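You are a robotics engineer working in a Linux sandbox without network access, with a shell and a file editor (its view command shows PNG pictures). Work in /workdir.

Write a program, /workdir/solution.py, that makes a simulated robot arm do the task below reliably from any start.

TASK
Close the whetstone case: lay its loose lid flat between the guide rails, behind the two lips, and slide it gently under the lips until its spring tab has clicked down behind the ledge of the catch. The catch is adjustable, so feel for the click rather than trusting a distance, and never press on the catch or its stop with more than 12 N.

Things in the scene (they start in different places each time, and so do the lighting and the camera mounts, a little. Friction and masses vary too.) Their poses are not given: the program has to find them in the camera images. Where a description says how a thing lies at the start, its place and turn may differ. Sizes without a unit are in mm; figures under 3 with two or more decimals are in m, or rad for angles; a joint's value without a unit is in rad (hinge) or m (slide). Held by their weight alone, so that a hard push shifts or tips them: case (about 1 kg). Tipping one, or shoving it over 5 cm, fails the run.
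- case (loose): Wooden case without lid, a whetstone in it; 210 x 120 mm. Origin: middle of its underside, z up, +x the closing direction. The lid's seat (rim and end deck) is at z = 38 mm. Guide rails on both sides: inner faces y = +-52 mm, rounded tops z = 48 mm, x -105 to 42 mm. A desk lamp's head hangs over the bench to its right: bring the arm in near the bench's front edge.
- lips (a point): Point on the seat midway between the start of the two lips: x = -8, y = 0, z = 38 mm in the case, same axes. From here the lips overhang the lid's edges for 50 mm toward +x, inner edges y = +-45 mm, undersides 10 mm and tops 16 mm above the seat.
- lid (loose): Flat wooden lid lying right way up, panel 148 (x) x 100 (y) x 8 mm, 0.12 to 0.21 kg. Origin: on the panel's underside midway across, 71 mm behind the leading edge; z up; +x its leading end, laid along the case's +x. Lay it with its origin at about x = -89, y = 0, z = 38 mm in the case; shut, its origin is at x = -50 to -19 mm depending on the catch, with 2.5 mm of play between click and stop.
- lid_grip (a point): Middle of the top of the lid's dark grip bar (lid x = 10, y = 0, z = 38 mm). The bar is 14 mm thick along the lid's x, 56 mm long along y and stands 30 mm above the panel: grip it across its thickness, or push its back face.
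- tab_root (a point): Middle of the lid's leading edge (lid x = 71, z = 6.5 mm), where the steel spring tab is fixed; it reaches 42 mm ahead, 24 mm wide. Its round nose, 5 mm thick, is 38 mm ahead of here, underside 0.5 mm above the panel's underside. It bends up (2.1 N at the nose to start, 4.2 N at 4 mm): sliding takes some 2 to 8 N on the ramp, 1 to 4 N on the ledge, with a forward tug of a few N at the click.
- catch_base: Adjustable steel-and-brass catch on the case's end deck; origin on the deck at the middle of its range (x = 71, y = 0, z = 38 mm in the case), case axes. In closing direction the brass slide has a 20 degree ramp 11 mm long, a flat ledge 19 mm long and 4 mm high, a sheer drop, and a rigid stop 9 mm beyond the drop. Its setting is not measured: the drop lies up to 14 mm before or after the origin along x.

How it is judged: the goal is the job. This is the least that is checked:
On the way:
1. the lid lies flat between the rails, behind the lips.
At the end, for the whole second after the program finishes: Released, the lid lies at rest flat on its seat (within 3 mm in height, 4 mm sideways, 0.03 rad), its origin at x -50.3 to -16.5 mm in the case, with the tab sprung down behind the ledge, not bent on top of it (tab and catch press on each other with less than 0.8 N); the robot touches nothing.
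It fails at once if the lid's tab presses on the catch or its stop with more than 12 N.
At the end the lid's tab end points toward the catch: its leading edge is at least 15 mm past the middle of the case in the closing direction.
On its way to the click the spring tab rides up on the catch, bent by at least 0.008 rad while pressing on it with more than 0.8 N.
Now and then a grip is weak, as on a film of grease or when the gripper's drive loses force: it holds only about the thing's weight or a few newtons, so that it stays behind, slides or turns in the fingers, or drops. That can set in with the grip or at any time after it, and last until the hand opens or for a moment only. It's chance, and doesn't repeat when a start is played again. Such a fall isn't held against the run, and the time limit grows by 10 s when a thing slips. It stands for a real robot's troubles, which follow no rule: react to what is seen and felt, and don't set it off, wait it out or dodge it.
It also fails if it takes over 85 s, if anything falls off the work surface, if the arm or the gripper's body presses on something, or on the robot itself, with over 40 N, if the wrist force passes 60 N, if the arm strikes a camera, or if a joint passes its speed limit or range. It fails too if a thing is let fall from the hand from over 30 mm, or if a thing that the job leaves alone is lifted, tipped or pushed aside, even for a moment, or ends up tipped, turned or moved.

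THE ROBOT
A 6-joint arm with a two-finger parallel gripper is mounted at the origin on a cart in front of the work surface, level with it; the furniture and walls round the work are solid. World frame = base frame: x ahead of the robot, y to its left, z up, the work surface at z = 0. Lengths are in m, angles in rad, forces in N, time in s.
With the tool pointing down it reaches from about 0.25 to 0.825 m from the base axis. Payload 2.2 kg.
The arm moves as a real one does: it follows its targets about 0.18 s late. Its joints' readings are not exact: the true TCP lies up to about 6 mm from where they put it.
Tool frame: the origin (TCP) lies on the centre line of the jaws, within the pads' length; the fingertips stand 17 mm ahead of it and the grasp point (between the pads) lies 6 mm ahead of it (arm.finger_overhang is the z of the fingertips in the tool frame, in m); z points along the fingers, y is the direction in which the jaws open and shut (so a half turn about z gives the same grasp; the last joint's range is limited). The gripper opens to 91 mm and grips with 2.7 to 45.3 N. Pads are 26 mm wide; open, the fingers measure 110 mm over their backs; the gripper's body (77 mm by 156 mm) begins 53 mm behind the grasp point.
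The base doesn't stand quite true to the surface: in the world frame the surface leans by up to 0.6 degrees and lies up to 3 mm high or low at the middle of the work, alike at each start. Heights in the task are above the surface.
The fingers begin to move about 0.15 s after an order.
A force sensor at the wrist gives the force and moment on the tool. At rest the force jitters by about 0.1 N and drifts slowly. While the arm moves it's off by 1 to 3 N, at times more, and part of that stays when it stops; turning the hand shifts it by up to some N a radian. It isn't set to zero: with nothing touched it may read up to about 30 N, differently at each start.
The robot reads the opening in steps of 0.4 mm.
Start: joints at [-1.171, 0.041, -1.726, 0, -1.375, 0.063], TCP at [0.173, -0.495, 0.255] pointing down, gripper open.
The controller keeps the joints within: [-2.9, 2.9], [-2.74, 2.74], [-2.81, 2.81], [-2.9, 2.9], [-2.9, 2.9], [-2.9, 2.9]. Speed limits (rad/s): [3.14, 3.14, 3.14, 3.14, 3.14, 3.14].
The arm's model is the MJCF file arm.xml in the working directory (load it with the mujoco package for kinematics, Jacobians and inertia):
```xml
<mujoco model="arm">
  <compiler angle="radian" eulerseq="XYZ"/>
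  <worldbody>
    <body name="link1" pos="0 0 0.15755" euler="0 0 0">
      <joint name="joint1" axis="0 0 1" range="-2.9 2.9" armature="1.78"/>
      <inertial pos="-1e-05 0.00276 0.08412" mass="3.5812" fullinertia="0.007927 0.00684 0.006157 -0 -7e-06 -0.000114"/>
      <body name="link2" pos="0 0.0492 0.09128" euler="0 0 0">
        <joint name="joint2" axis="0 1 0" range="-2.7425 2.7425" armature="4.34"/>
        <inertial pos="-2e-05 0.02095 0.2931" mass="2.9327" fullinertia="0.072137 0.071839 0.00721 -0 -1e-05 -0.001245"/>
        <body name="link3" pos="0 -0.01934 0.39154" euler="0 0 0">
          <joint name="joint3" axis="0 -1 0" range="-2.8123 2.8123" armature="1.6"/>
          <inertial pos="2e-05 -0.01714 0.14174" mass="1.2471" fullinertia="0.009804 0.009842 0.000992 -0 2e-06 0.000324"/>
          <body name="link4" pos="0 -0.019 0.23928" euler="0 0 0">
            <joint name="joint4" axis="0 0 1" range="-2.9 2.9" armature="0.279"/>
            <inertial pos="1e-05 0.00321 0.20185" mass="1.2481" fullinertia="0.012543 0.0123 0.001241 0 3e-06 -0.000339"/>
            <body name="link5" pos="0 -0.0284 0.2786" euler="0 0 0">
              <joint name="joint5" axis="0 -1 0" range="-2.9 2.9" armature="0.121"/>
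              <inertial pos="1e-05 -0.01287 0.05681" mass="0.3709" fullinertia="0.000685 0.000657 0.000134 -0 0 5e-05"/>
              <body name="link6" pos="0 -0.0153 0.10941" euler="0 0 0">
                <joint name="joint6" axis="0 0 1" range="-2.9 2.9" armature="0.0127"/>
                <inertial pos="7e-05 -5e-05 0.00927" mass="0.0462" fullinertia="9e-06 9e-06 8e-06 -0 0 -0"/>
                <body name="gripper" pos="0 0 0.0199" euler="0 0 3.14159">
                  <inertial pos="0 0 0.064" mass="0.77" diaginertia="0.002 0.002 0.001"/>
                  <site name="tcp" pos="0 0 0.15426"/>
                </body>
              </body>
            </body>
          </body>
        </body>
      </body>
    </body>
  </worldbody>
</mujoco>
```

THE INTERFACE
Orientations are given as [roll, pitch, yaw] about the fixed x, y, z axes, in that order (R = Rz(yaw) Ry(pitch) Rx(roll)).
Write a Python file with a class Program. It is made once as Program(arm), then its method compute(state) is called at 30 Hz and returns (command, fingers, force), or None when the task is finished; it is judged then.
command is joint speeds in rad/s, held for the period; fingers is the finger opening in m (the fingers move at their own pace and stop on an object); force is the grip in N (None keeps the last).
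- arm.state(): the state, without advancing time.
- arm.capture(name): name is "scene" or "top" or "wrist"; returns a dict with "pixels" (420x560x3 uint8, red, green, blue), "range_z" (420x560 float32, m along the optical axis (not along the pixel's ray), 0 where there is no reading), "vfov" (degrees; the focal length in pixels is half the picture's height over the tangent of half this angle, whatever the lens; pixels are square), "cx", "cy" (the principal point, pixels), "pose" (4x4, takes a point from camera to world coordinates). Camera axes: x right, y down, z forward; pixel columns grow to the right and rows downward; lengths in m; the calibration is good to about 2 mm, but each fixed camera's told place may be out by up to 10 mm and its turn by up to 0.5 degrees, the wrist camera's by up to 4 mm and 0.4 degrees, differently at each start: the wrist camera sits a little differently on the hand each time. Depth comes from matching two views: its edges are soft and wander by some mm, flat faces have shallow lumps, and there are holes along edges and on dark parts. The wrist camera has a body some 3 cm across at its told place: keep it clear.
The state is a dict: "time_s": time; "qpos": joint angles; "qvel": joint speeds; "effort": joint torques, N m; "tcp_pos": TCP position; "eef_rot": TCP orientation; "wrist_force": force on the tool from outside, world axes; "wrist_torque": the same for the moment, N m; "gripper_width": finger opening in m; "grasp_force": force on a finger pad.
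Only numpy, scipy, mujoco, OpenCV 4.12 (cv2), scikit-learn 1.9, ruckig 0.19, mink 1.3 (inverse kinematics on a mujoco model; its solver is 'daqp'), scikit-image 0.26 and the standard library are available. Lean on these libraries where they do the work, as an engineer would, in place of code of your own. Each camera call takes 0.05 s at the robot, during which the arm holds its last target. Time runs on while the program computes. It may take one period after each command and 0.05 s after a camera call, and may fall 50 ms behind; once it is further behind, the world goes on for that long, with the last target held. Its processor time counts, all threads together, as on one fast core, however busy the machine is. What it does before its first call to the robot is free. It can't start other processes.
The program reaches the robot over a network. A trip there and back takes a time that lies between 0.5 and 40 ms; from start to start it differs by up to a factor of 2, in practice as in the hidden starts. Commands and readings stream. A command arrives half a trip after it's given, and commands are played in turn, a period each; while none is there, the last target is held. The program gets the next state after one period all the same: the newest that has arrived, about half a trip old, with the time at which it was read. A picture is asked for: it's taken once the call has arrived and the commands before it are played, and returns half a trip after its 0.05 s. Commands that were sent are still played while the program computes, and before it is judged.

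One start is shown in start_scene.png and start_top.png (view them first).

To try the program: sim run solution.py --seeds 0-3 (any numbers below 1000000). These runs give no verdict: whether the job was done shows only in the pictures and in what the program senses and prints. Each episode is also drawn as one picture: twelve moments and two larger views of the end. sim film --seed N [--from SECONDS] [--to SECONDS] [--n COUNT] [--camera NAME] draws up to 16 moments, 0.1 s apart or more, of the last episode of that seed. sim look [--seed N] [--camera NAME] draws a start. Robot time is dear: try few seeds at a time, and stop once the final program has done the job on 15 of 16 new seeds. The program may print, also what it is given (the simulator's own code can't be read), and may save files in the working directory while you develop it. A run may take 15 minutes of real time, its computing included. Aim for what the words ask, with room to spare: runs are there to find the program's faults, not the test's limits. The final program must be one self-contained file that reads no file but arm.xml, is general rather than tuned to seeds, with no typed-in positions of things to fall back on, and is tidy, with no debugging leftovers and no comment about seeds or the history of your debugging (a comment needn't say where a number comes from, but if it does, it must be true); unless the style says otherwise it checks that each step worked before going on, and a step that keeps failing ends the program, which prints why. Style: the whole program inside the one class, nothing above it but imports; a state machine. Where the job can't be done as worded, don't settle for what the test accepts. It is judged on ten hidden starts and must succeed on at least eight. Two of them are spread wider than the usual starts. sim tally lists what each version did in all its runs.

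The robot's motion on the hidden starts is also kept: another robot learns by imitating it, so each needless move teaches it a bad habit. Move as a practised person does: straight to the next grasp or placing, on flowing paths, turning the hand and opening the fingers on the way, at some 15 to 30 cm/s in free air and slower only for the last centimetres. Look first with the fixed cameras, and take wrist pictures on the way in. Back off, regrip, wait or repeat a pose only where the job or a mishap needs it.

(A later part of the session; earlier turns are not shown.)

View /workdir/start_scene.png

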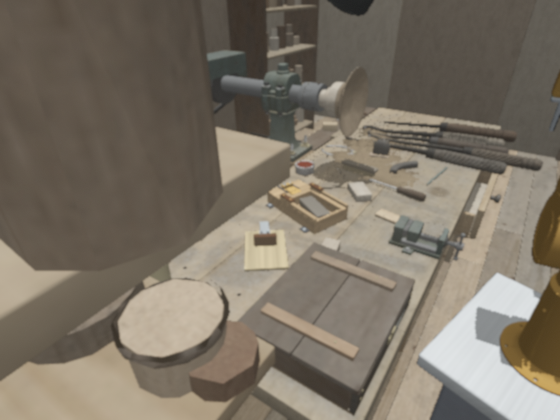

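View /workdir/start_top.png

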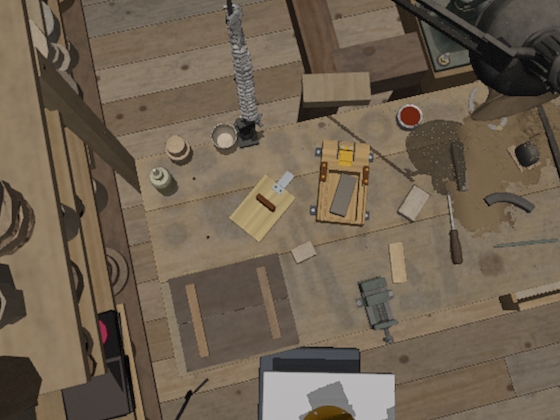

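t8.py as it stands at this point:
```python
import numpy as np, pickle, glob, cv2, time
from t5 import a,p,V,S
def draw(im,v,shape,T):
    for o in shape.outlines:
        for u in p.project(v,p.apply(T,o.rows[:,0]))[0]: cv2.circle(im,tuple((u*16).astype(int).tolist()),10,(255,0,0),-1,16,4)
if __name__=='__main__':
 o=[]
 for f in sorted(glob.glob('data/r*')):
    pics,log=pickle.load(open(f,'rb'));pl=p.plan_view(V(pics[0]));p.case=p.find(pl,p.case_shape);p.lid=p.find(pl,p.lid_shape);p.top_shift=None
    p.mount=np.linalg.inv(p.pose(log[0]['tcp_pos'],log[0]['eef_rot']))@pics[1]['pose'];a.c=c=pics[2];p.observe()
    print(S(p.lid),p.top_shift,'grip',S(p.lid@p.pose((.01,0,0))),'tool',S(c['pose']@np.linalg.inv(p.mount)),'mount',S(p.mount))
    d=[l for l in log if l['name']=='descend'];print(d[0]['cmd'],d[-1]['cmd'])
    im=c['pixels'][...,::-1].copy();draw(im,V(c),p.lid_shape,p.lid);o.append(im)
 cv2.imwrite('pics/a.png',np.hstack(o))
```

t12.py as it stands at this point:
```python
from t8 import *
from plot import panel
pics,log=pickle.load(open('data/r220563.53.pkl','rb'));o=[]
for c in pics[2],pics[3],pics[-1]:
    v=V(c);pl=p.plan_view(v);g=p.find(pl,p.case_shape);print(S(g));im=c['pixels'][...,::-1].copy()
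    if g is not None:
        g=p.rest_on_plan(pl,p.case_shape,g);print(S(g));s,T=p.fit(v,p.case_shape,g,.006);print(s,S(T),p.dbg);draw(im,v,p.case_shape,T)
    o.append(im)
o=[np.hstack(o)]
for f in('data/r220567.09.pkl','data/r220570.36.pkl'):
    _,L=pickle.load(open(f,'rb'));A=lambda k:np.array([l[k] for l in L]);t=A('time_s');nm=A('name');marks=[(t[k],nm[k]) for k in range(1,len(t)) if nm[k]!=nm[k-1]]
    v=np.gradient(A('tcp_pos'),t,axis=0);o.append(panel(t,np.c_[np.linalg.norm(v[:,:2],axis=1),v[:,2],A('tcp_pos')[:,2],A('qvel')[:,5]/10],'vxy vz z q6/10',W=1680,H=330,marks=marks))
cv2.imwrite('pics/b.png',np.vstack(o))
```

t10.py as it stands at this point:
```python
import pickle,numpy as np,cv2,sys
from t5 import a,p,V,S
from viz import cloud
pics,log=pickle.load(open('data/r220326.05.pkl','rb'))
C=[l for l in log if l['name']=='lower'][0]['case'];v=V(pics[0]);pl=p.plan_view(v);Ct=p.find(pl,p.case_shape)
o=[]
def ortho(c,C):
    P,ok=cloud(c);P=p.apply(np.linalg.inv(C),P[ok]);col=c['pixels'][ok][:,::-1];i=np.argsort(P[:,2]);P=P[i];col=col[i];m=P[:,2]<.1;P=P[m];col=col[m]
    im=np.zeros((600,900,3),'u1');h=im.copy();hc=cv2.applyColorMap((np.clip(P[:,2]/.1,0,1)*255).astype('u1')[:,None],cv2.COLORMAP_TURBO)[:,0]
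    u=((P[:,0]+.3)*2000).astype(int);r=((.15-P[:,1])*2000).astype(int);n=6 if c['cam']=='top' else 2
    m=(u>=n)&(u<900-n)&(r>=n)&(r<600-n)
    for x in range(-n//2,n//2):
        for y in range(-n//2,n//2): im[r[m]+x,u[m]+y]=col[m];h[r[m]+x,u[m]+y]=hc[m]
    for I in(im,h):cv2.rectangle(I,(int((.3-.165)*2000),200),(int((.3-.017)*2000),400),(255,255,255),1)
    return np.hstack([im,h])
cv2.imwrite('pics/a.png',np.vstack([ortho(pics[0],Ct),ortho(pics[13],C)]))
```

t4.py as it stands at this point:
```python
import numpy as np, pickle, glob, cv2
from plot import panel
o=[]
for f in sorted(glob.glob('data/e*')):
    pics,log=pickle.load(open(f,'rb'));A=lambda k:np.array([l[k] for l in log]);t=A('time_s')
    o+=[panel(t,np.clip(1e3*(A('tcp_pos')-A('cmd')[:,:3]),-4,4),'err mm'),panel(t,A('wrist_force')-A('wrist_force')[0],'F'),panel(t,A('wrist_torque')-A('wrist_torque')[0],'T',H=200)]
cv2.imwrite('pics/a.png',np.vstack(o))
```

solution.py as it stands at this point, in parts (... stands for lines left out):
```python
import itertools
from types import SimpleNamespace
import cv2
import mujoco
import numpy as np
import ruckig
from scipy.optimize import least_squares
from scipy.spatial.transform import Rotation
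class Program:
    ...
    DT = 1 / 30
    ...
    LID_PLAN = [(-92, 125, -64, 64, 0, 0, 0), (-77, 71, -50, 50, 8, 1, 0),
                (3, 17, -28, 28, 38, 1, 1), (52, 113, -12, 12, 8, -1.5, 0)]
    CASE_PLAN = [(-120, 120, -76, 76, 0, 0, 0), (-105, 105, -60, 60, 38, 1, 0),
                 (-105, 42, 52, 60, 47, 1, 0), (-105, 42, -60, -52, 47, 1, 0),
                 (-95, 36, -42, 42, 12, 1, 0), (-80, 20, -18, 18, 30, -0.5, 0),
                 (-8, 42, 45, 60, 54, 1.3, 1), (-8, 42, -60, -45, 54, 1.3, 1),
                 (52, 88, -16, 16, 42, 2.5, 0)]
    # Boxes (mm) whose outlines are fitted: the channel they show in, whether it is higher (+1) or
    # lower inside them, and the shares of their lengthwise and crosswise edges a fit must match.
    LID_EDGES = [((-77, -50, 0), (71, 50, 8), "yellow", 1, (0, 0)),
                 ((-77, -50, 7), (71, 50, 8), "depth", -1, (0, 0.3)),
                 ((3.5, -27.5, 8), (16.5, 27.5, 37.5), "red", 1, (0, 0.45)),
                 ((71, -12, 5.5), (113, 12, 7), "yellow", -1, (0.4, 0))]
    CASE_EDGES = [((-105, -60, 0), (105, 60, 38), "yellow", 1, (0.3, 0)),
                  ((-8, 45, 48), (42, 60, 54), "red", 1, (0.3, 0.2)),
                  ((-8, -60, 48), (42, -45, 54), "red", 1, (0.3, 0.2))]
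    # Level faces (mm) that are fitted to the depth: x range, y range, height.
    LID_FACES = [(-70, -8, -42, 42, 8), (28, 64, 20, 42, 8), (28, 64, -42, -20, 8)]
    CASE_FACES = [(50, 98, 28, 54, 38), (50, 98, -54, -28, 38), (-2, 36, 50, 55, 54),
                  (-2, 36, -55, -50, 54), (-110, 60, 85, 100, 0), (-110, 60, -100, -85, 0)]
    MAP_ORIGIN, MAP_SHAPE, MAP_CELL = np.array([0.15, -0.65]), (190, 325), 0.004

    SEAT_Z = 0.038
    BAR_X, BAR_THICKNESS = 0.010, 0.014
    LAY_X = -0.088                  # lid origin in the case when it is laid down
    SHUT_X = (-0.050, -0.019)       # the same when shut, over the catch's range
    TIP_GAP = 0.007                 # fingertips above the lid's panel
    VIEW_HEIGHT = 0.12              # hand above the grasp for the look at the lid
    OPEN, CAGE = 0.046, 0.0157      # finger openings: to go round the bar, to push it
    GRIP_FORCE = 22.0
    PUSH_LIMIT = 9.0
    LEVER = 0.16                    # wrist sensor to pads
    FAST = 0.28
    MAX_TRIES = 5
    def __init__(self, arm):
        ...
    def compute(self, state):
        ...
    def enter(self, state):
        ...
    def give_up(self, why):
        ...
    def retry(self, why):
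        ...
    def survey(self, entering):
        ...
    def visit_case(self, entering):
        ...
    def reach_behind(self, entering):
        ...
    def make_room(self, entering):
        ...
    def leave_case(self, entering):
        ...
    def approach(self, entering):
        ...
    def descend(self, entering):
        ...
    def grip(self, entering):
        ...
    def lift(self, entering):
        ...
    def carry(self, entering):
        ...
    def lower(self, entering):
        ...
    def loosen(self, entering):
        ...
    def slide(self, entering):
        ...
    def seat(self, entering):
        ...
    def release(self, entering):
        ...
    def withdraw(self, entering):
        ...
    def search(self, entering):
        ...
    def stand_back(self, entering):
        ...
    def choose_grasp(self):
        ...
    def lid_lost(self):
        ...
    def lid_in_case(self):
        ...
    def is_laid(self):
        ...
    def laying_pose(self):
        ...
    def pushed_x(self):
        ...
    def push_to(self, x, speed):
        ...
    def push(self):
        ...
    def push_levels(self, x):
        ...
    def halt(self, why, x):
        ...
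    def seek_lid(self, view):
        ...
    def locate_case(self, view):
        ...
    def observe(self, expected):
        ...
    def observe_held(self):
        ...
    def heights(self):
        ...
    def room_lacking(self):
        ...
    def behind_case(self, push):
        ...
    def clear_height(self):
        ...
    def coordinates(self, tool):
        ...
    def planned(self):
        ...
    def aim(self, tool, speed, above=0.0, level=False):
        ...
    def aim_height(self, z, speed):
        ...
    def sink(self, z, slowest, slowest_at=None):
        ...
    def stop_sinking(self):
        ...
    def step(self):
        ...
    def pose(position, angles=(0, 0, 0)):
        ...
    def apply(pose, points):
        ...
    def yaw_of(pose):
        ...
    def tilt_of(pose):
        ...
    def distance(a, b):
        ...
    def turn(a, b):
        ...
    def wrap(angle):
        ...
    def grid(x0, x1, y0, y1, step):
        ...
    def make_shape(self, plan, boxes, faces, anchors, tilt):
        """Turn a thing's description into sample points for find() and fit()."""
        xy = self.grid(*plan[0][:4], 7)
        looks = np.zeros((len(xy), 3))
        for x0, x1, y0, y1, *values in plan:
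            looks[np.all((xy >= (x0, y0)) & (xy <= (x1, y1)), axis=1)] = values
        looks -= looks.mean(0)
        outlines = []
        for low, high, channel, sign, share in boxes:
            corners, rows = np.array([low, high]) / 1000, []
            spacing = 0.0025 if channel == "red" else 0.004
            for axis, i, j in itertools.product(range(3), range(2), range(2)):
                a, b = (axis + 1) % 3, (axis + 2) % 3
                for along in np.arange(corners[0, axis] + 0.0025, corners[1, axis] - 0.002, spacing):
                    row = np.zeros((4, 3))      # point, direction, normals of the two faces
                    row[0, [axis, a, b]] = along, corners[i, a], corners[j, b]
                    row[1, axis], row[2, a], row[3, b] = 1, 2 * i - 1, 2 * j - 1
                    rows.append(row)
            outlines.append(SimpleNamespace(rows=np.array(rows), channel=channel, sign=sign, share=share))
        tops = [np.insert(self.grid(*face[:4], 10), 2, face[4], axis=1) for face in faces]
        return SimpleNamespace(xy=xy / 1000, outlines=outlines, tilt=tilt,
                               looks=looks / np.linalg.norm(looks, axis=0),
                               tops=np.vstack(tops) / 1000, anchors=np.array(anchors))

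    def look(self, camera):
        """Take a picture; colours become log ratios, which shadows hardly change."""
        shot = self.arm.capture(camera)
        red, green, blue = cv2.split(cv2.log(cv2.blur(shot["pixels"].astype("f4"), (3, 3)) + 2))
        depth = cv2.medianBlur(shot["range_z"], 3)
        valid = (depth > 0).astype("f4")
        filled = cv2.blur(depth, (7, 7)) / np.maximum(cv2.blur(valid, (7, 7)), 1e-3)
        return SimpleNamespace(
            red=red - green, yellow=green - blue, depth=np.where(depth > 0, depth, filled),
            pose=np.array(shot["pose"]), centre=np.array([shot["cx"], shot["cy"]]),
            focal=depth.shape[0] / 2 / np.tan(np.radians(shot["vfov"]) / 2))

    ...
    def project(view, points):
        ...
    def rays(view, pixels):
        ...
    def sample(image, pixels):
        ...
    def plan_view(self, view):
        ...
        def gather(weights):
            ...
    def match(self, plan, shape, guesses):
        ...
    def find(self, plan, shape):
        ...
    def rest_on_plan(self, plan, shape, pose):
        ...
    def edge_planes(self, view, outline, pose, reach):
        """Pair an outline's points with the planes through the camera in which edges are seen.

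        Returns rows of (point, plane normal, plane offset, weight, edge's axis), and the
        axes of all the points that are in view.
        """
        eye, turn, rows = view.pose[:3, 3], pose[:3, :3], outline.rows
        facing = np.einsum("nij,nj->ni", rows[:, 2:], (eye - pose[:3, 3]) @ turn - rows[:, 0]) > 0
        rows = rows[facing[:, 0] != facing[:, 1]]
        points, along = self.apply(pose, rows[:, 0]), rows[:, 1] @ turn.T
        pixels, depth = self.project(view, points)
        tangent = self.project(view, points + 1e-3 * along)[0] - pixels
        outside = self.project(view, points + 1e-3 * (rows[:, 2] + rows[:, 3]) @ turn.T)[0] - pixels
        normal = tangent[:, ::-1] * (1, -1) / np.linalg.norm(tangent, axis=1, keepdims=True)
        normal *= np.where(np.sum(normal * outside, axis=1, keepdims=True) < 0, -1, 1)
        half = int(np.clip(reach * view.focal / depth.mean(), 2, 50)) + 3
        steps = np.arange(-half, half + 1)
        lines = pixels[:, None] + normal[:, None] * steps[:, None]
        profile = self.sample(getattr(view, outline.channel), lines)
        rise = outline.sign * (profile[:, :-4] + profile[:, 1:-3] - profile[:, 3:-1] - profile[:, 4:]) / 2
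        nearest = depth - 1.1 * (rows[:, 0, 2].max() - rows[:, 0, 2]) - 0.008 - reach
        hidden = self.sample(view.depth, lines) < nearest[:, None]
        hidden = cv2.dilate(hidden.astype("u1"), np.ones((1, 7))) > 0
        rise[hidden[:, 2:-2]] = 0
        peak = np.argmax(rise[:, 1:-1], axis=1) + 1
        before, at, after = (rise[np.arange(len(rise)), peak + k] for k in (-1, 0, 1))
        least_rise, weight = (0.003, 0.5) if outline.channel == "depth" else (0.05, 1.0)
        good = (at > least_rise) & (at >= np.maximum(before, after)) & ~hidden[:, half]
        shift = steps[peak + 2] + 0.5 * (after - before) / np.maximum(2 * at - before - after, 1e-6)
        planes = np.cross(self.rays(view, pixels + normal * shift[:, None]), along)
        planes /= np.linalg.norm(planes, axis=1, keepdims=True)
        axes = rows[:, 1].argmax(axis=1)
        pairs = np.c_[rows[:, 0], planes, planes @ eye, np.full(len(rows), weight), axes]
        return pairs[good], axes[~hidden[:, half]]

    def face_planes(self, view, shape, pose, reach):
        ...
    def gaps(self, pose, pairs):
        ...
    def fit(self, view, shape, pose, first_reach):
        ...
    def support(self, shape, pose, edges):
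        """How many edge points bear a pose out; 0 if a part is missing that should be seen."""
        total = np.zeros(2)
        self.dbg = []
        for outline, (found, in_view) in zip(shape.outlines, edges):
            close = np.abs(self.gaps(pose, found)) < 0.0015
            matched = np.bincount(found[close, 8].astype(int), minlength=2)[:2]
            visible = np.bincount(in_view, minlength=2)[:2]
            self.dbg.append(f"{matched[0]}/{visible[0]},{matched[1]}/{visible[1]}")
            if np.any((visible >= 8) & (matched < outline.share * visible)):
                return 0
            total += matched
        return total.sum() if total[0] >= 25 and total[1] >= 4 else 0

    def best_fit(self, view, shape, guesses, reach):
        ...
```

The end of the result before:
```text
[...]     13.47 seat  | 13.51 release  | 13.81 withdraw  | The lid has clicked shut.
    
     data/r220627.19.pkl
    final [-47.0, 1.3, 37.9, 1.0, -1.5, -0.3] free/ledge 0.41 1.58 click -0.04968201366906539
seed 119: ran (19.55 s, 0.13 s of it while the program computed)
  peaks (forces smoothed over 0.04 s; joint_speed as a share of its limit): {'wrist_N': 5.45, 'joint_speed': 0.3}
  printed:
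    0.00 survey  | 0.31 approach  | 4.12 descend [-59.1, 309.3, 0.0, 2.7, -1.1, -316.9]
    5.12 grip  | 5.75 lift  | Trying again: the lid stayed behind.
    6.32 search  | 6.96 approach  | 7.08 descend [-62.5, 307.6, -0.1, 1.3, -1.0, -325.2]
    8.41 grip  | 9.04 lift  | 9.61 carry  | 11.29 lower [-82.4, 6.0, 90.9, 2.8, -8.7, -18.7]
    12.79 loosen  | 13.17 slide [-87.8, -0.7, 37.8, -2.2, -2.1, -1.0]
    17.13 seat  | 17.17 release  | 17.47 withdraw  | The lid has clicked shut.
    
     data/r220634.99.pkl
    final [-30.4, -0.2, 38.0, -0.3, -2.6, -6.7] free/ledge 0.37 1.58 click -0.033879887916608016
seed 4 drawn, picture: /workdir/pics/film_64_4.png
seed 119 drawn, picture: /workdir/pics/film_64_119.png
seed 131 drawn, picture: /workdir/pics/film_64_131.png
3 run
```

```bash
cd /workdir; python - <<'E'
from t8 import *
pics,log=pickle.load(open('data/r220563.53.pkl','rb'));C=[l for l in pickle.load(open('data/r220326.05.pkl','rb'))[1] if l['name']=='lower'][0]['case']
o=[]
for c in pics[2],pics[-1]:
    v=V(c);p.dbg=None;s,T=p.fit(v,p.case_shape,C,.01);print(s,S(T),p.dbg,len(p.face_planes(v,p.case_shape,C,.01)),[len(p.edge_planes(v,o_,C,.01)[0]) for o_ in p.case_shape.outlines]);im=c['pixels'][...,::-1].copy();draw(im,v,p.case_shape,T);o.append(im)
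o.append(cv2.cvtColor((np.clip(v.yellow/.7,0,1)*255).astype('u1'),8))
cv2.imwrite('pics/a.png',np.hstack(o))
E
```

View /workdir/pics/a.png

```text
0 [597.2  97.6  -2.   -1.2   0.6  74.4] ['17/35,29/29', '0/0,0/0', '0/0,0/0'] 57 [65, 0, 0]
0 [597.4  97.2  -2.1  -1.7  -1.8  74.3] ['20/40,29/29', '0/0,0/0', '0/0,0/0'] 63 [70, 0, 0]
```

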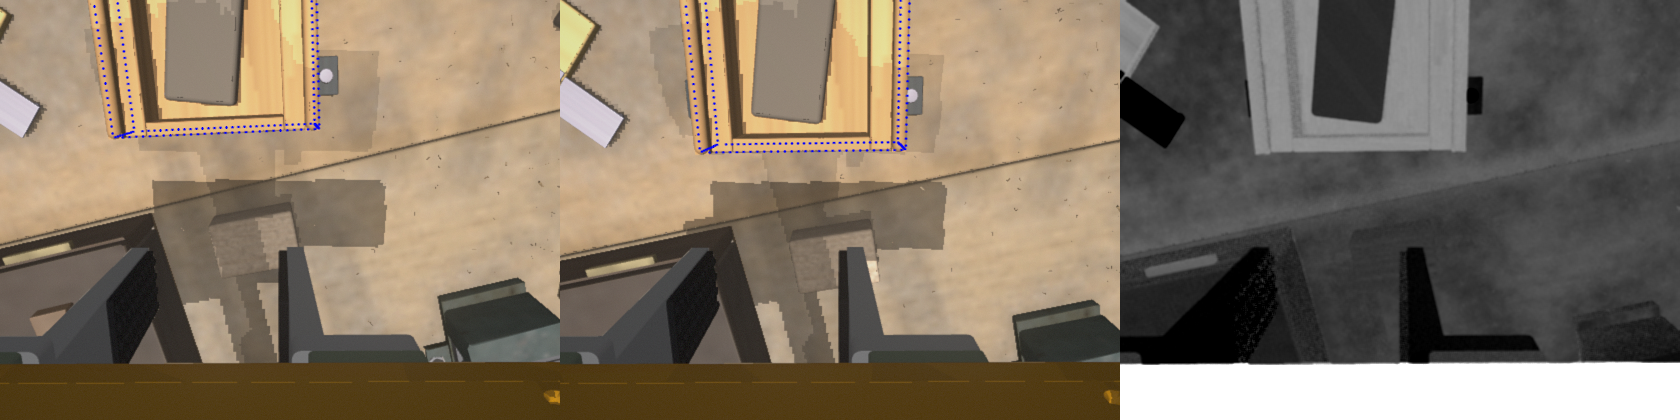

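```bash
cd /workdir; python - <<'E'
s=open('solution.py').read()
a='''[((-105, -60, 0), (105, 60, 38), "yellow", 1, (0.3, 0)),
'''
assert a in s
s=s.replace(a,'''[((-105, -60, 0), (42, 60, 44), "yellow", 1, (0.3, 0)),
                  ((42, -60, 0), (105, 60, 38), "yellow", 1, (0, 0)),
''').replace("total[0] >= 25","total[0] >= 20")
open('solution.py','w').write(s)
from t8 import *
pics,log=pickle.load(open('data/r220563.53.pkl','rb'));C=p.find(p.plan_view(V(pics[0])),p.case_shape);print(S(C))
for c in pics[2],pics[3],pics[-1]:
    p.case=C;p.case_measured=False;print(S(p.locate_case(V(c))))
E
OMP_NUM_THREADS=1 python t7.py data/r22000* data/r22028* data/r220567* data/r220570* data/r220627* | cut -c1-230 | grep -v "good 20"
```

```text
[584.4  95.3  -8.8   0.    0.   62. ]
[597.7  98.2  -2.   -1.4   0.5  74.7]
[598.1  98.2  -1.8  -1.1  -4.7  74.4]
[598.2  98.2  -2.1  -1.3  -1.2  74.4]
data/r220006.07.pkl [568.6 312.6   0.9   0.    0.  371.6] [530.4  -4.7   0.9   0.    0.  174.5]
  approach True 0.036 [ 92.7 305.8   0.   -3.2  -8.9 191.4] ['60/60,35/42', '59/60,36/42', '8/8,42/42', '20/20,5/10'] None
  carry True 0.043 [-76.6   8.2  94.6  -2.6  -3.   -1.9] ['23/47,27/45', '47/47,39/45', '6/6,33/35', '13/13,0/5'] ['36/36,6/23', '12/12,0/2', '8/8,5/5', '38/38,5/5']
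      case good 19 rej 0 bad [15.3]
  loosen True 0.021 [-87.1  -0.1  37.8  -3.8  -0.9   1.3] ['21/43,29/45', '38/43,39/45', '7/7,32/34', '13/13,0/5'] ['33/33,2/24', '0/0,0/6', '0/0,0/0', '4/4,5/5']
      lid good 19 rej 1 bad []
      case good 18 rej 0 bad [8.6 8.8]
  withdraw True 0.021 [-48.7   0.4  38.   -1.6  -2.2   2.8] ['10/60,24/43', '33/60,34/43', '8/8,42/42', '20/20,5/10'] ['54/55,4/52', '28/28,4/24', '2/4,6/6', '21/38,10/10']
      lid good 19 rej 1 bad []
data/r220008.10.pkl [  559.6   359.7     9.1     0.      0.  -1007.7] [617.  -53.5   9.1   0.    0.   67.5]
  approach True 0.032 [  -29.4   416.1     0.      5.     -3.8 -1081.2] ['67/67,47/48', '65/67,42/48', '8/8,39/42', '20/20,10/10'] None
  carry True 0.037 [-82.9   8.6  85.5  -5.4  -5.8 -39.8] ['15/35,20/31', '32/34,25/31', '4/4,30/35', '20/20,10/10'] ['36/36,1/16', '28/28,12/14', '36/36,5/8', '36/36,5/5']
  loosen True 0.026 [-90.6  -1.5  37.8   3.   -1.1   2.2] ['14/35,17/30', '34/34,24/30', '4/4,32/34', '20/20,10/10'] ['36/36,2/38', '7/7,12/24', '37/37,2/5', '19/19,0/1']
      case good 19 rej 1 bad []
  withdraw True 0.019 [-30.   -1.5  38.1   1.4  -0.3  -7.5] ['1/55,30/48', '26/55,40/48', '8/8,42/42', '20/20,10/10'] ['47/47,8/53', '29/29,27/54', '38/38,10/10', '13/22,5/5']
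data/r220283.68.pkl [ 547.7  246.2    7.3    0.     0.  1632.8] [ 648.   -46.9    7.3    0.     0.  -236.6]
  approach True 0.035 [-166.1  261.3   -0.    -2.8   -5.  1865. ] ['68/68,41/48', '64/68,42/48', '8/8,42/42', '20/20,5/10'] None
  carry True 0.042 [-91.3  16.5  83.4   8.1   0.7  58.5] ['24/36,33/44', '33/36,38/44', '4/4,28/33', '13/13,0/5'] ['32/32,7/7', '0/0,0/22', '13/13,0/0', '20/20,5/5']
      lid good 19 rej 1 bad []
      case good 14 rej 0 bad [9.1 9.1 9.1 9.1 9.1 9. ]
  loosen True 0.022 [-87.5   0.2  37.8  -3.7  -1.7  -2.4] ['15/36,30/44', '35/36,38/44', '4/4,30/33', '13/13,0/5'] ['33/33,2/23', '0/0,0/5', '0/0,0/0', '3/3,5/5']
      case good 19 rej 0 bad [6.9]
  withdraw True 0.022 [-32.9   1.3  38.    0.4  -1.2   4.1] ['2/61,24/42', '26/61,35/42', '8/8,42/42', '20/20,5/10'] ['53/54,3/48', '23/23,9/28', '18/18,5/5', '38/38,10/10']
      lid good 19 rej 1 bad []
      case good 16 rej 1 bad [13.7 13.5 13.5]
data/r220284.84.pkl [  543.    254.7     3.      0.      0.  -1069.7] [ 626.4  -75.3    3.     0.     0.  -129.5]
  approach True 0.037 [-125.3  316.5    0.     3.4   -1.5 -907.4] ['71/71,47/48', '68/71,43/48', '8/8,33/42', '20/20,10/10'] None
      lid good 19 rej 1 bad []
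  carry True 0.045 [-93.4  14.2  81.6   0.4   0.6 -65.9] ['17/34,15/25', '32/33,20/25', '4/4,29/34', '20/20,10/10'] ['38/39,0/22', '24/24,8/15', '38/38,8/10', '19/38,9/10']
      lid good 19 rej 1 bad []
  loosen True 0.021 [-87.2   0.3  38.1  -1.3  -0.5   0.8] ['13/34,10/24', '24/33,19/24', '4/4,32/34', '18/20,10/10'] ['36/36,1/37', '9/9,0/24', '38/38,9/10', '0/7,0/0']
      case good 12 rej 1 bad [ 6.   6.  12.8  6.  12.8 12.8 28.4]
  withdraw True 0.02 [-26.6   0.2  38.1   1.7   0.1   0.8] ['0/53,29/48', '12/53,42/48', '8/8,42/42', '20/20,10/10'] ['48/48,27/55', '29/29,26/52', '38/38,7/10', '21/21,5/5']
      lid good 19 rej 0 bad [11.3]
data/r220285.48.pkl [  478.3   333.8    -3.      0.      0.  -1418.8] [ 524.1  -28.8   -3.     0.     0.  -264.5]
  approach True 0.038 [ -139.1   338.      0.      4.8    -0.2 -1128.2] ['56/58,48/48', '55/58,39/48', '8/8,41/42', '20/20,10/10'] None
  carry True 0.041 [-83.    3.  106.5   1.5  -4.5 -43.9] ['17/35,20/25', '24/34,20/25', '4/4,23/27', '20/20,10/10'] ['36/36,1/18', '28/28,9/27', '38/38,5/10', '16/16,4/4']
      lid good 19 rej 1 bad []
      case good 19 rej 0 bad [2.1]
  loosen True 0.02 [-90.6  -0.1  37.9  -1.6  -0.7   1.5] ['14/35,12/23', '29/34,18/23', '4/4,24/27', '20/20,10/10'] ['36/36,0/32', '7/7,15/24', '37/37,4/5', '0/0,0/0']
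  withdraw True 0.022 [-24.9  -1.1  37.8  -0.4   2.6  -6.8] ['0/53,29/48', '23/53,41/48', '8/8,40/42', '20/20,9/10'] ['47/47,25/54', '23/23,7/52', '36/38,0/10']
      case good 0 rej 0 bad [ 3.2  3.2  3.2  3.2  3.2  3.2  3.2  3.2  3.2  3.2  3.2  3.2  3.2  3.2  3.2  3.2  3.2 31.2  3.2  3.2]
data/r220567.09.pkl [ 530.   150.    11.9    0.     0.  1660.8] [596.1 -41.2  11.9   0.    0.  309.5]
  approach True 0.041 [  -4.7  202.3    0.    -2.1   -0.4 1347.5] ['72/72,41/48', '69/72,41/48', '8/8,42/42', '20/20,5/10'] None
  carry True 0.044 [-80.8   8.7  83.1  -1.   -8.4  50.8] ['14/37,27/45', '31/37,39/45', '4/4,32/34', '13/13,0/5'] ['36/36,5/12', '6/6,0/14', '13/13,0/5', '33/33,5/5']
  loosen True 0.021 [-88.    0.2  37.5  -2.7  -3.   -0.8] ['15/36,29/45', '34/36,39/45', '4/4,31/34', '13/13,0/5'] ['33/33,2/23', '0/0,0/4', '0/0,0/0', '2/2,4/5']
      case good 19 rej 1 bad []
  withdraw True 0.023 [-22.2   0.6  37.9   2.1  -3.9  -1.5] ['0/59,0/42', '22/59,24/42', '6/8,41/42', '20/20,5/10'] ['54/54,6/45', '20/20,18/37', '26/26,5/5', '38/38,10/10']
      lid good 13 rej 0 bad [ 8.2  8.2  4.8  8.2 12.3  4.8  8.3]
      case good 18 rej 1 bad [13.8]
data/r220570.36.pkl [  549.4   321.4     4.4     0.      0.  -2702.5] [ 626.4  -79.3    4.4    0.     0.  -107. ]
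  approach True 0.035 [ -119.4   390.2     0.      1.3     1.3 -2572. ] ['55/56,45/45', '56/56,38/45', '8/8,42/42', '20/20,10/10'] None
      lid good 19 rej 1 bad []
  carry True 0.043 [-92.4  14.2  80.5   3.2   2.1 -39.5] ['17/35,14/27', '30/34,21/27', '4/4,29/34', '18/20,10/10'] ['37/38,0/17', '24/24,4/15', '38/38,10/10', '27/27,10/10']
  loosen True 0.021 [-88.6  -0.1  37.9   2.9  -1.    1.4] ['14/35,13/26', '32/34,21/26', '4/4,29/33', '19/20,10/10'] ['36/36,1/36', '8/8,5/24', '38/38,5/5', '0/0,0/0']
      lid good 19 rej 1 bad []
      case good 17 rej 0 bad [4.7 4.7 4.7]
  withdraw True 0.019 [-36.2   0.9  38.    0.5  -1.6   3.2] ['3/54,29/48', '11/54,38/48', '8/8,41/42', '20/20,10/10'] ['47/47,1/49', '29/29,50/54', '38/38,10/10', '24/27,5/5']
      lid good 16 rej 4 bad []
data/r220627.19.pkl [  555.4   253.4    -2.2     0.      0.  -2837.5] [ 590.    49.1   -2.2    0.     0.  -259.1]
  approach True 0.036 [  -85.8   188.6     0.     12.1     4.4 -2563. ] ['55/55,40/41', '44/55,34/41', '4/8,21/42', '20/20,10/10'] None
      lid good 18 rej 2 bad []
  carry False 0.102 [-87.5  11.5  96.   -6.7  -5.2 -36.2] ['16/35,19/24', '34/34,18/24', '1/4,25/30', '20/20,10/10'] ['36/36,5/15', '28/28,3/14', '36/36,6/8', '4/38,5/5']
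      lid good 17 rej 3 bad []
      case good 0 rej 20 bad []
  carry False 0.023 [-87.1   7.   91.2  -5.   -8.5  -5.2] ['17/35,16/24', '34/34,19/24', '1/4,27/30', '20/20,9/10'] ['36/36,4/15', '28/28,4/15', '37/37,6/9', '9/37,5/5']
      case good 0 rej 8 bad [13.1 13.2  4.4 13.6 13.1 13.3  4.4 13.1  4.4 13.6  4.4 13.5]
  carry False 0.022 [-88.    3.3  84.4  -6.3  -6.9   3.8] ['17/35,19/24', '34/34,18/24', '1/4,26/29', '20/20,10/10'] ['36/36,3/18', '27/27,4/15', '38/38,6/10', '10/38,5/5']
      lid good 18 rej 2 bad []
      case good 0 rej 6 bad [13.6 13.6 13.8 13.8 13.8 13.8 13.8 13.7 13.8 13.8 13.8 13.8  4.2 13.8]
  carry True 0.03 [-87.9   1.6  80.8  -6.   -3.4 -15.5] ['17/35,19/24', '32/34,18/24', '2/4,25/30', '20/20,10/10'] ['37/37,4/18', '25/26,10/14', '38/38,6/10', '15/38,5/6']
      case good 4 rej 0 bad [3. 3. 3. 3. 3. 3. 3. 3. 3. 3. 3. 3. 3. 3. 3. 3.]
  loosen True 0.023 [-87.7   0.3  37.9   0.2  -1.4   0.1] ['13/35,13/23', '28/34,17/23', '0/4,28/30', '19/20,10/10'] ['36/36,0/35', '8/8,7/24', '38/38,5/6', '0/0,0/0']
      case good 18 rej 0 bad [21.6  5.5]
  withdraw True 0.023 [-47.3   1.3  37.9   1.5  -1.4  -1.4] ['4/53,30/48', '13/53,41/48', '4/8,30/42', '20/20,10/10'] ['47/47,1/49', '29/29,27/54', '38/38,10/10', '2/17,4/4']
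      lid good 17 rej 3 bad []
      case good 0 rej 20 bad []
```

```bash
cd /workdir; python - <<'E'
from t8 import *
o=[]
for f,k in(('data/r220627.19.pkl',3),('data/r220283.68.pkl',3),('data/r220567.09.pkl',3),('data/r220285.48.pkl',5)):
    pics,log=pickle.load(open(f,'rb'));c=pics[k];v=V(c)
    n=lambda x,lo,hi:cv2.cvtColor((np.clip((x-lo)/(hi-lo),0,1)*255).astype('u1'),8)
    g=np.log(cv2.blur(c['pixels'][...,1].astype('f4'),(3,3))+2)
    o.append(np.vstack([c['pixels'][...,::-1],n(v.red,0,.6),n(v.red-.2*(g-5),0,.9)]))
cv2.imwrite('pics/a.png',cv2.resize(np.hstack(o),None,fx=.85,fy=.85))
E
```

View /workdir/pics/a.png

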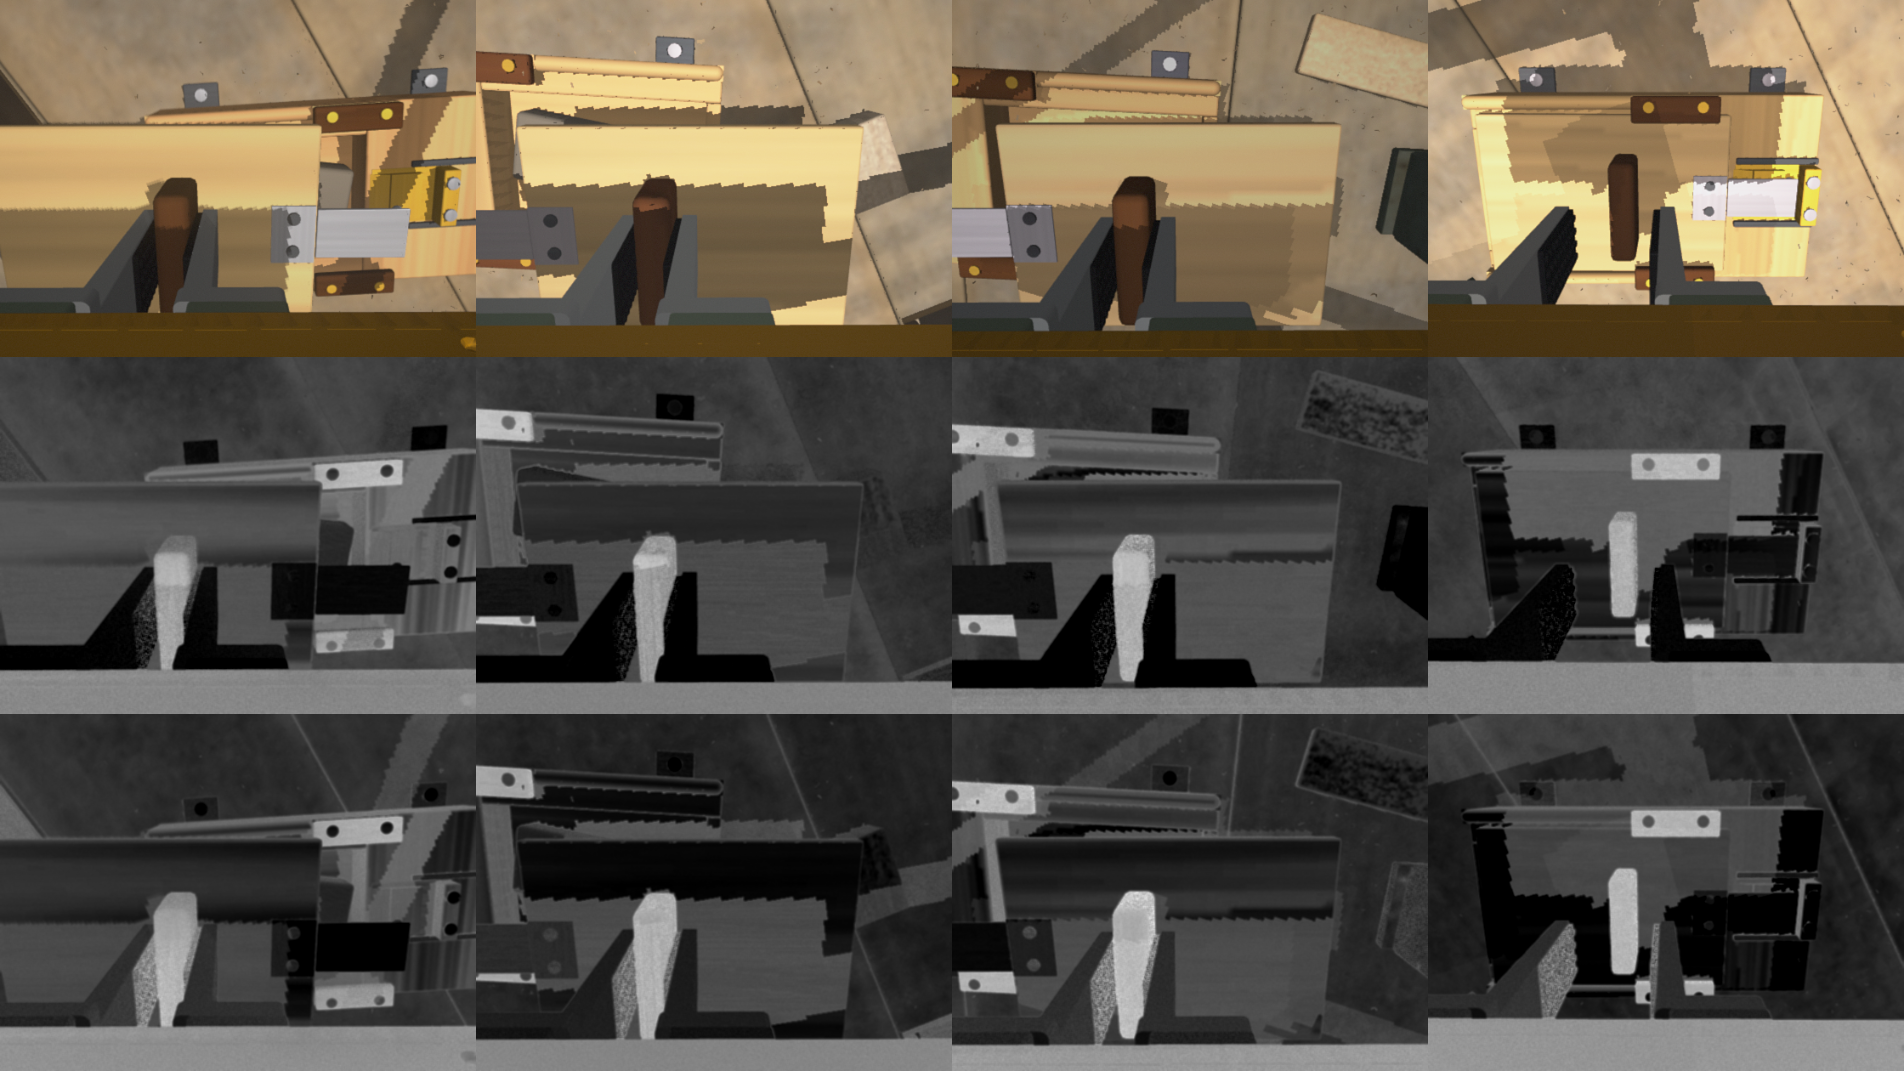

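```bash
cd /workdir; python - <<'E'
s=open('solution.py').read()
def rep(a,b):
    global s
    assert s.count(a)>=1,a
    s=s.replace(a,b)
def between(a,b,new):
    global s
    i=s.index(a);j=s.index(b,i) if b else len(s)
    s=s[:i]+new+s[j:]
between('    # Boxes (mm) whose','    # Level faces','''    # Boxes (mm) whose outlines are fitted: the channel they show in, whether it is higher (+1) or
    # lower inside them, and the shares of their lengthwise and crosswise edges that a fit must
    # match (None: these edges aren't used).
    LID_EDGES = [((-77, -50, 0), (71, 50, 8), "yellow", 1, (0, 0)),
                 ((-77, -50, 7), (71, 50, 8), "depth", -1, (0, 0.3)),
                 ((3.5, -27.5, 8), (16.5, 27.5, 37.5), "brown", 1, (0, 0.45)),
                 ((71, -12, 5.5), (113, 12, 7), "yellow", -1, (0.4, 0))]
    CASE_EDGES = [((-105, -60, 0), (42, 60, 44), "yellow", 1, (0.3, None)),
                  ((42, -60, 0), (105, 60, 38), "yellow", 1, (0, None)),
                  ((-105, -60, 0), (105, 60, 38), "yellow", 1, (None, 0)),
                  ((-8, 45, 48), (42, 60, 54), "brown", 1, (0.25, 0.25)),
                  ((-8, -60, 48), (42, -45, 54), "brown", 1, (0.25, 0.25))]
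''')
rep('channel == "red" else','channel == "brown" else')
rep('''itertools.product(range(3), range(2), range(2)):
''','''itertools.product(range(2), range(2), range(2)):
                if share[axis] is None:
                    continue
''')
rep("sign=sign, share=share))","sign=sign,\n                                            share=np.array([part or 0 for part in share])))")
rep("red=red - green, yellow=green - blue, depth=","red=red - green, yellow=green - blue, brown=red - 1.2 * green + 1,\n            depth=")
rep('''        least_rise, weight = (0.003, 0.5) if outline.channel == "depth" else (0.05, 1.0)
''','''        least_rise, weight = {"depth": (0.003, 0.5), "yellow": (0.05, 1), "brown": (0.1, 1)}[outline.channel]
''')
rep("minlength=2)[:2]","minlength=2)")
open('solution.py','w').write(s)
E
cat > t13.py <<'E'
from t8 import *
import sys,collections
R=collections.defaultdict(list)
for f in sorted(glob.glob('data/r*')):
    pics,log=pickle.load(open(f,'rb'));L=[l for l in log if l['name']=='lower']
    if not L or len(pics)>14:continue
    for c in pics:
        if c['tag'] not in('carry','withdraw'):continue
        v=V(c);s,T=p.fit(v,p.case_shape,L[0]['case'],.004);side=np.sign(p.apply(np.linalg.inv(T),c['pose'][:3,3])[1])
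        for k,o in enumerate(p.case_shape.outlines):
            pr,_=p.edge_planes(v,o,T,.004);g=p.gaps(T,pr);n=pr[:,3:6]@T[:3,:3]
            for r,gg,nn in zip(pr,g,n):
                ax=1-int(r[8]);m=side if ax==1 else 1
                R[(c['tag'],'body' if k<3 else 'lip','xy'[ax],round(r[ax]*m*1e3),round(r[2]*1e3),np.sign(r[1]*side) if ax==0 and k>2 else 0)].append((f,-gg/nn[ax]*m*1e3))
for k in sorted(R):
    d=collections.defaultdict(list)
    for f,x in R[k]:d[f].append(x)
    print(k,np.array([np.median(x) for x in d.values()]).round(1))
E
python t13.py
```

```text
('carry', 'body', 'x', -105, 38, 0) [ 0.1 -1.1 -0.1  1.5 -0.   0.6 -0. ]
('carry', 'body', 'x', 105, 38, 0) [-0.]
('carry', 'body', 'y', -60, 38, 0) [0.6 0.5 0.6 0.7 0.7 0.4 1.2 0.6]
('carry', 'body', 'y', -60, 44, 0) [-2.9 -1.7 -3.9 -2.8 -3.  -4.1]
('carry', 'body', 'y', 60, 0, 0) [-0.1 -0.1 -0.  -0.2 -0.2 -0.  -0. ]
('carry', 'body', 'y', 60, 44, 0) [-0. -0.]
('carry', 'lip', 'x', -8, 48, np.float64(-1.0)) [0.9 0.6 0.8]
('carry', 'lip', 'x', -8, 48, np.float64(1.0)) [1.  1.3 1.3 1.  1.6 0.7 0.9 1.7 1.1]
('carry', 'lip', 'x', 42, 54, np.float64(-1.0)) [-0.6 -0.1 -0.4 -0.2 -1.6 -0.6 -0.1 -0.6]
('carry', 'lip', 'x', 42, 54, np.float64(1.0)) [-0.  -0.1 -0.  -0.4 -0.1]
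('carry', 'lip', 'y', -60, 54, 0) [0.8 0.8 0.2 0.9 1.3 1.  0.8 1.7 1.1]
('carry', 'lip', 'y', -45, 48, 0) [-1.1 -1.  -1.1 -0.3]
('carry', 'lip', 'y', 45, 54, 0) [0.2 0.5 0.2 0.5 0.6 0.4 0.6 0.9 0.5]
('carry', 'lip', 'y', 60, 48, 0) [-0.  -0.4 -0.3 -0.1 -0.  -0.3 -0.3]
('carry', 'lip', 'y', 60, 54, 0) [-0.2 -0.3]
('withdraw', 'body', 'x', -105, 38, 0) [-1.6 -1.3 -2.  -2.3  0.2  0.2 -0.8 -2.3 -1.6]
('withdraw', 'body', 'x', 105, 38, 0) [ 0.  -0.3 -0.1 -1.  -0.9  0.   0.  -0.1]
('withdraw', 'body', 'y', -60, 38, 0) [0.3 0.3 0.1 0.6 1.  0.9 0.3 0.6 0.2]
('withdraw', 'body', 'y', -60, 44, 0) [-0.7 -0.9 -0.8 -0.6 -0.2 -0.1 -0.6 -0.3 -0.3]
('withdraw', 'body', 'y', 60, 0, 0) [ 0.  -0.1 -0.1 -0.  -0.  -0.1 -0.1 -0.1  0. ]
('withdraw', 'lip', 'x', -8, 48, np.float64(-1.0)) [ 0.1  0.4 -0.1  0.5]
('withdraw', 'lip', 'x', -8, 48, np.float64(1.0)) [0.4 0.5 0.1 0.6 0.8]
('withdraw', 'lip', 'x', -8, 54, np.float64(-1.0)) [0.]
('withdraw', 'lip', 'x', -8, 54, np.float64(1.0)) [0.5 0.9 0.1 0.5]
('withdraw', 'lip', 'x', 42, 54, np.float64(-1.0)) [-1.1 -0.3 -0.  -1.  -0.3 -0.4]
('withdraw', 'lip', 'x', 42, 54, np.float64(1.0)) [-0.9 -0.2 -0.4  0.2 -0.9 -1.1 -0.  -0.1 -0.4]
('withdraw', 'lip', 'y', -60, 54, 0) [0.8 0.6 0.9 0.8 1.7 1.3 0.8 0.9]
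('withdraw', 'lip', 'y', -45, 48, 0) [-1.2 -1.5 -1.1 -1.  -0.6 -0.6 -1.  -0.9 -1.2]
('withdraw', 'lip', 'y', 45, 54, 0) [0.4 0.5 0.5 0.5 0.9 0.8 0.5 0.7 0.6]
('withdraw', 'lip', 'y', 60, 48, 0) [-0.2 -0.1 -0.  -0.2 -0.   0.1 -0.2  2.  -0.1]
```

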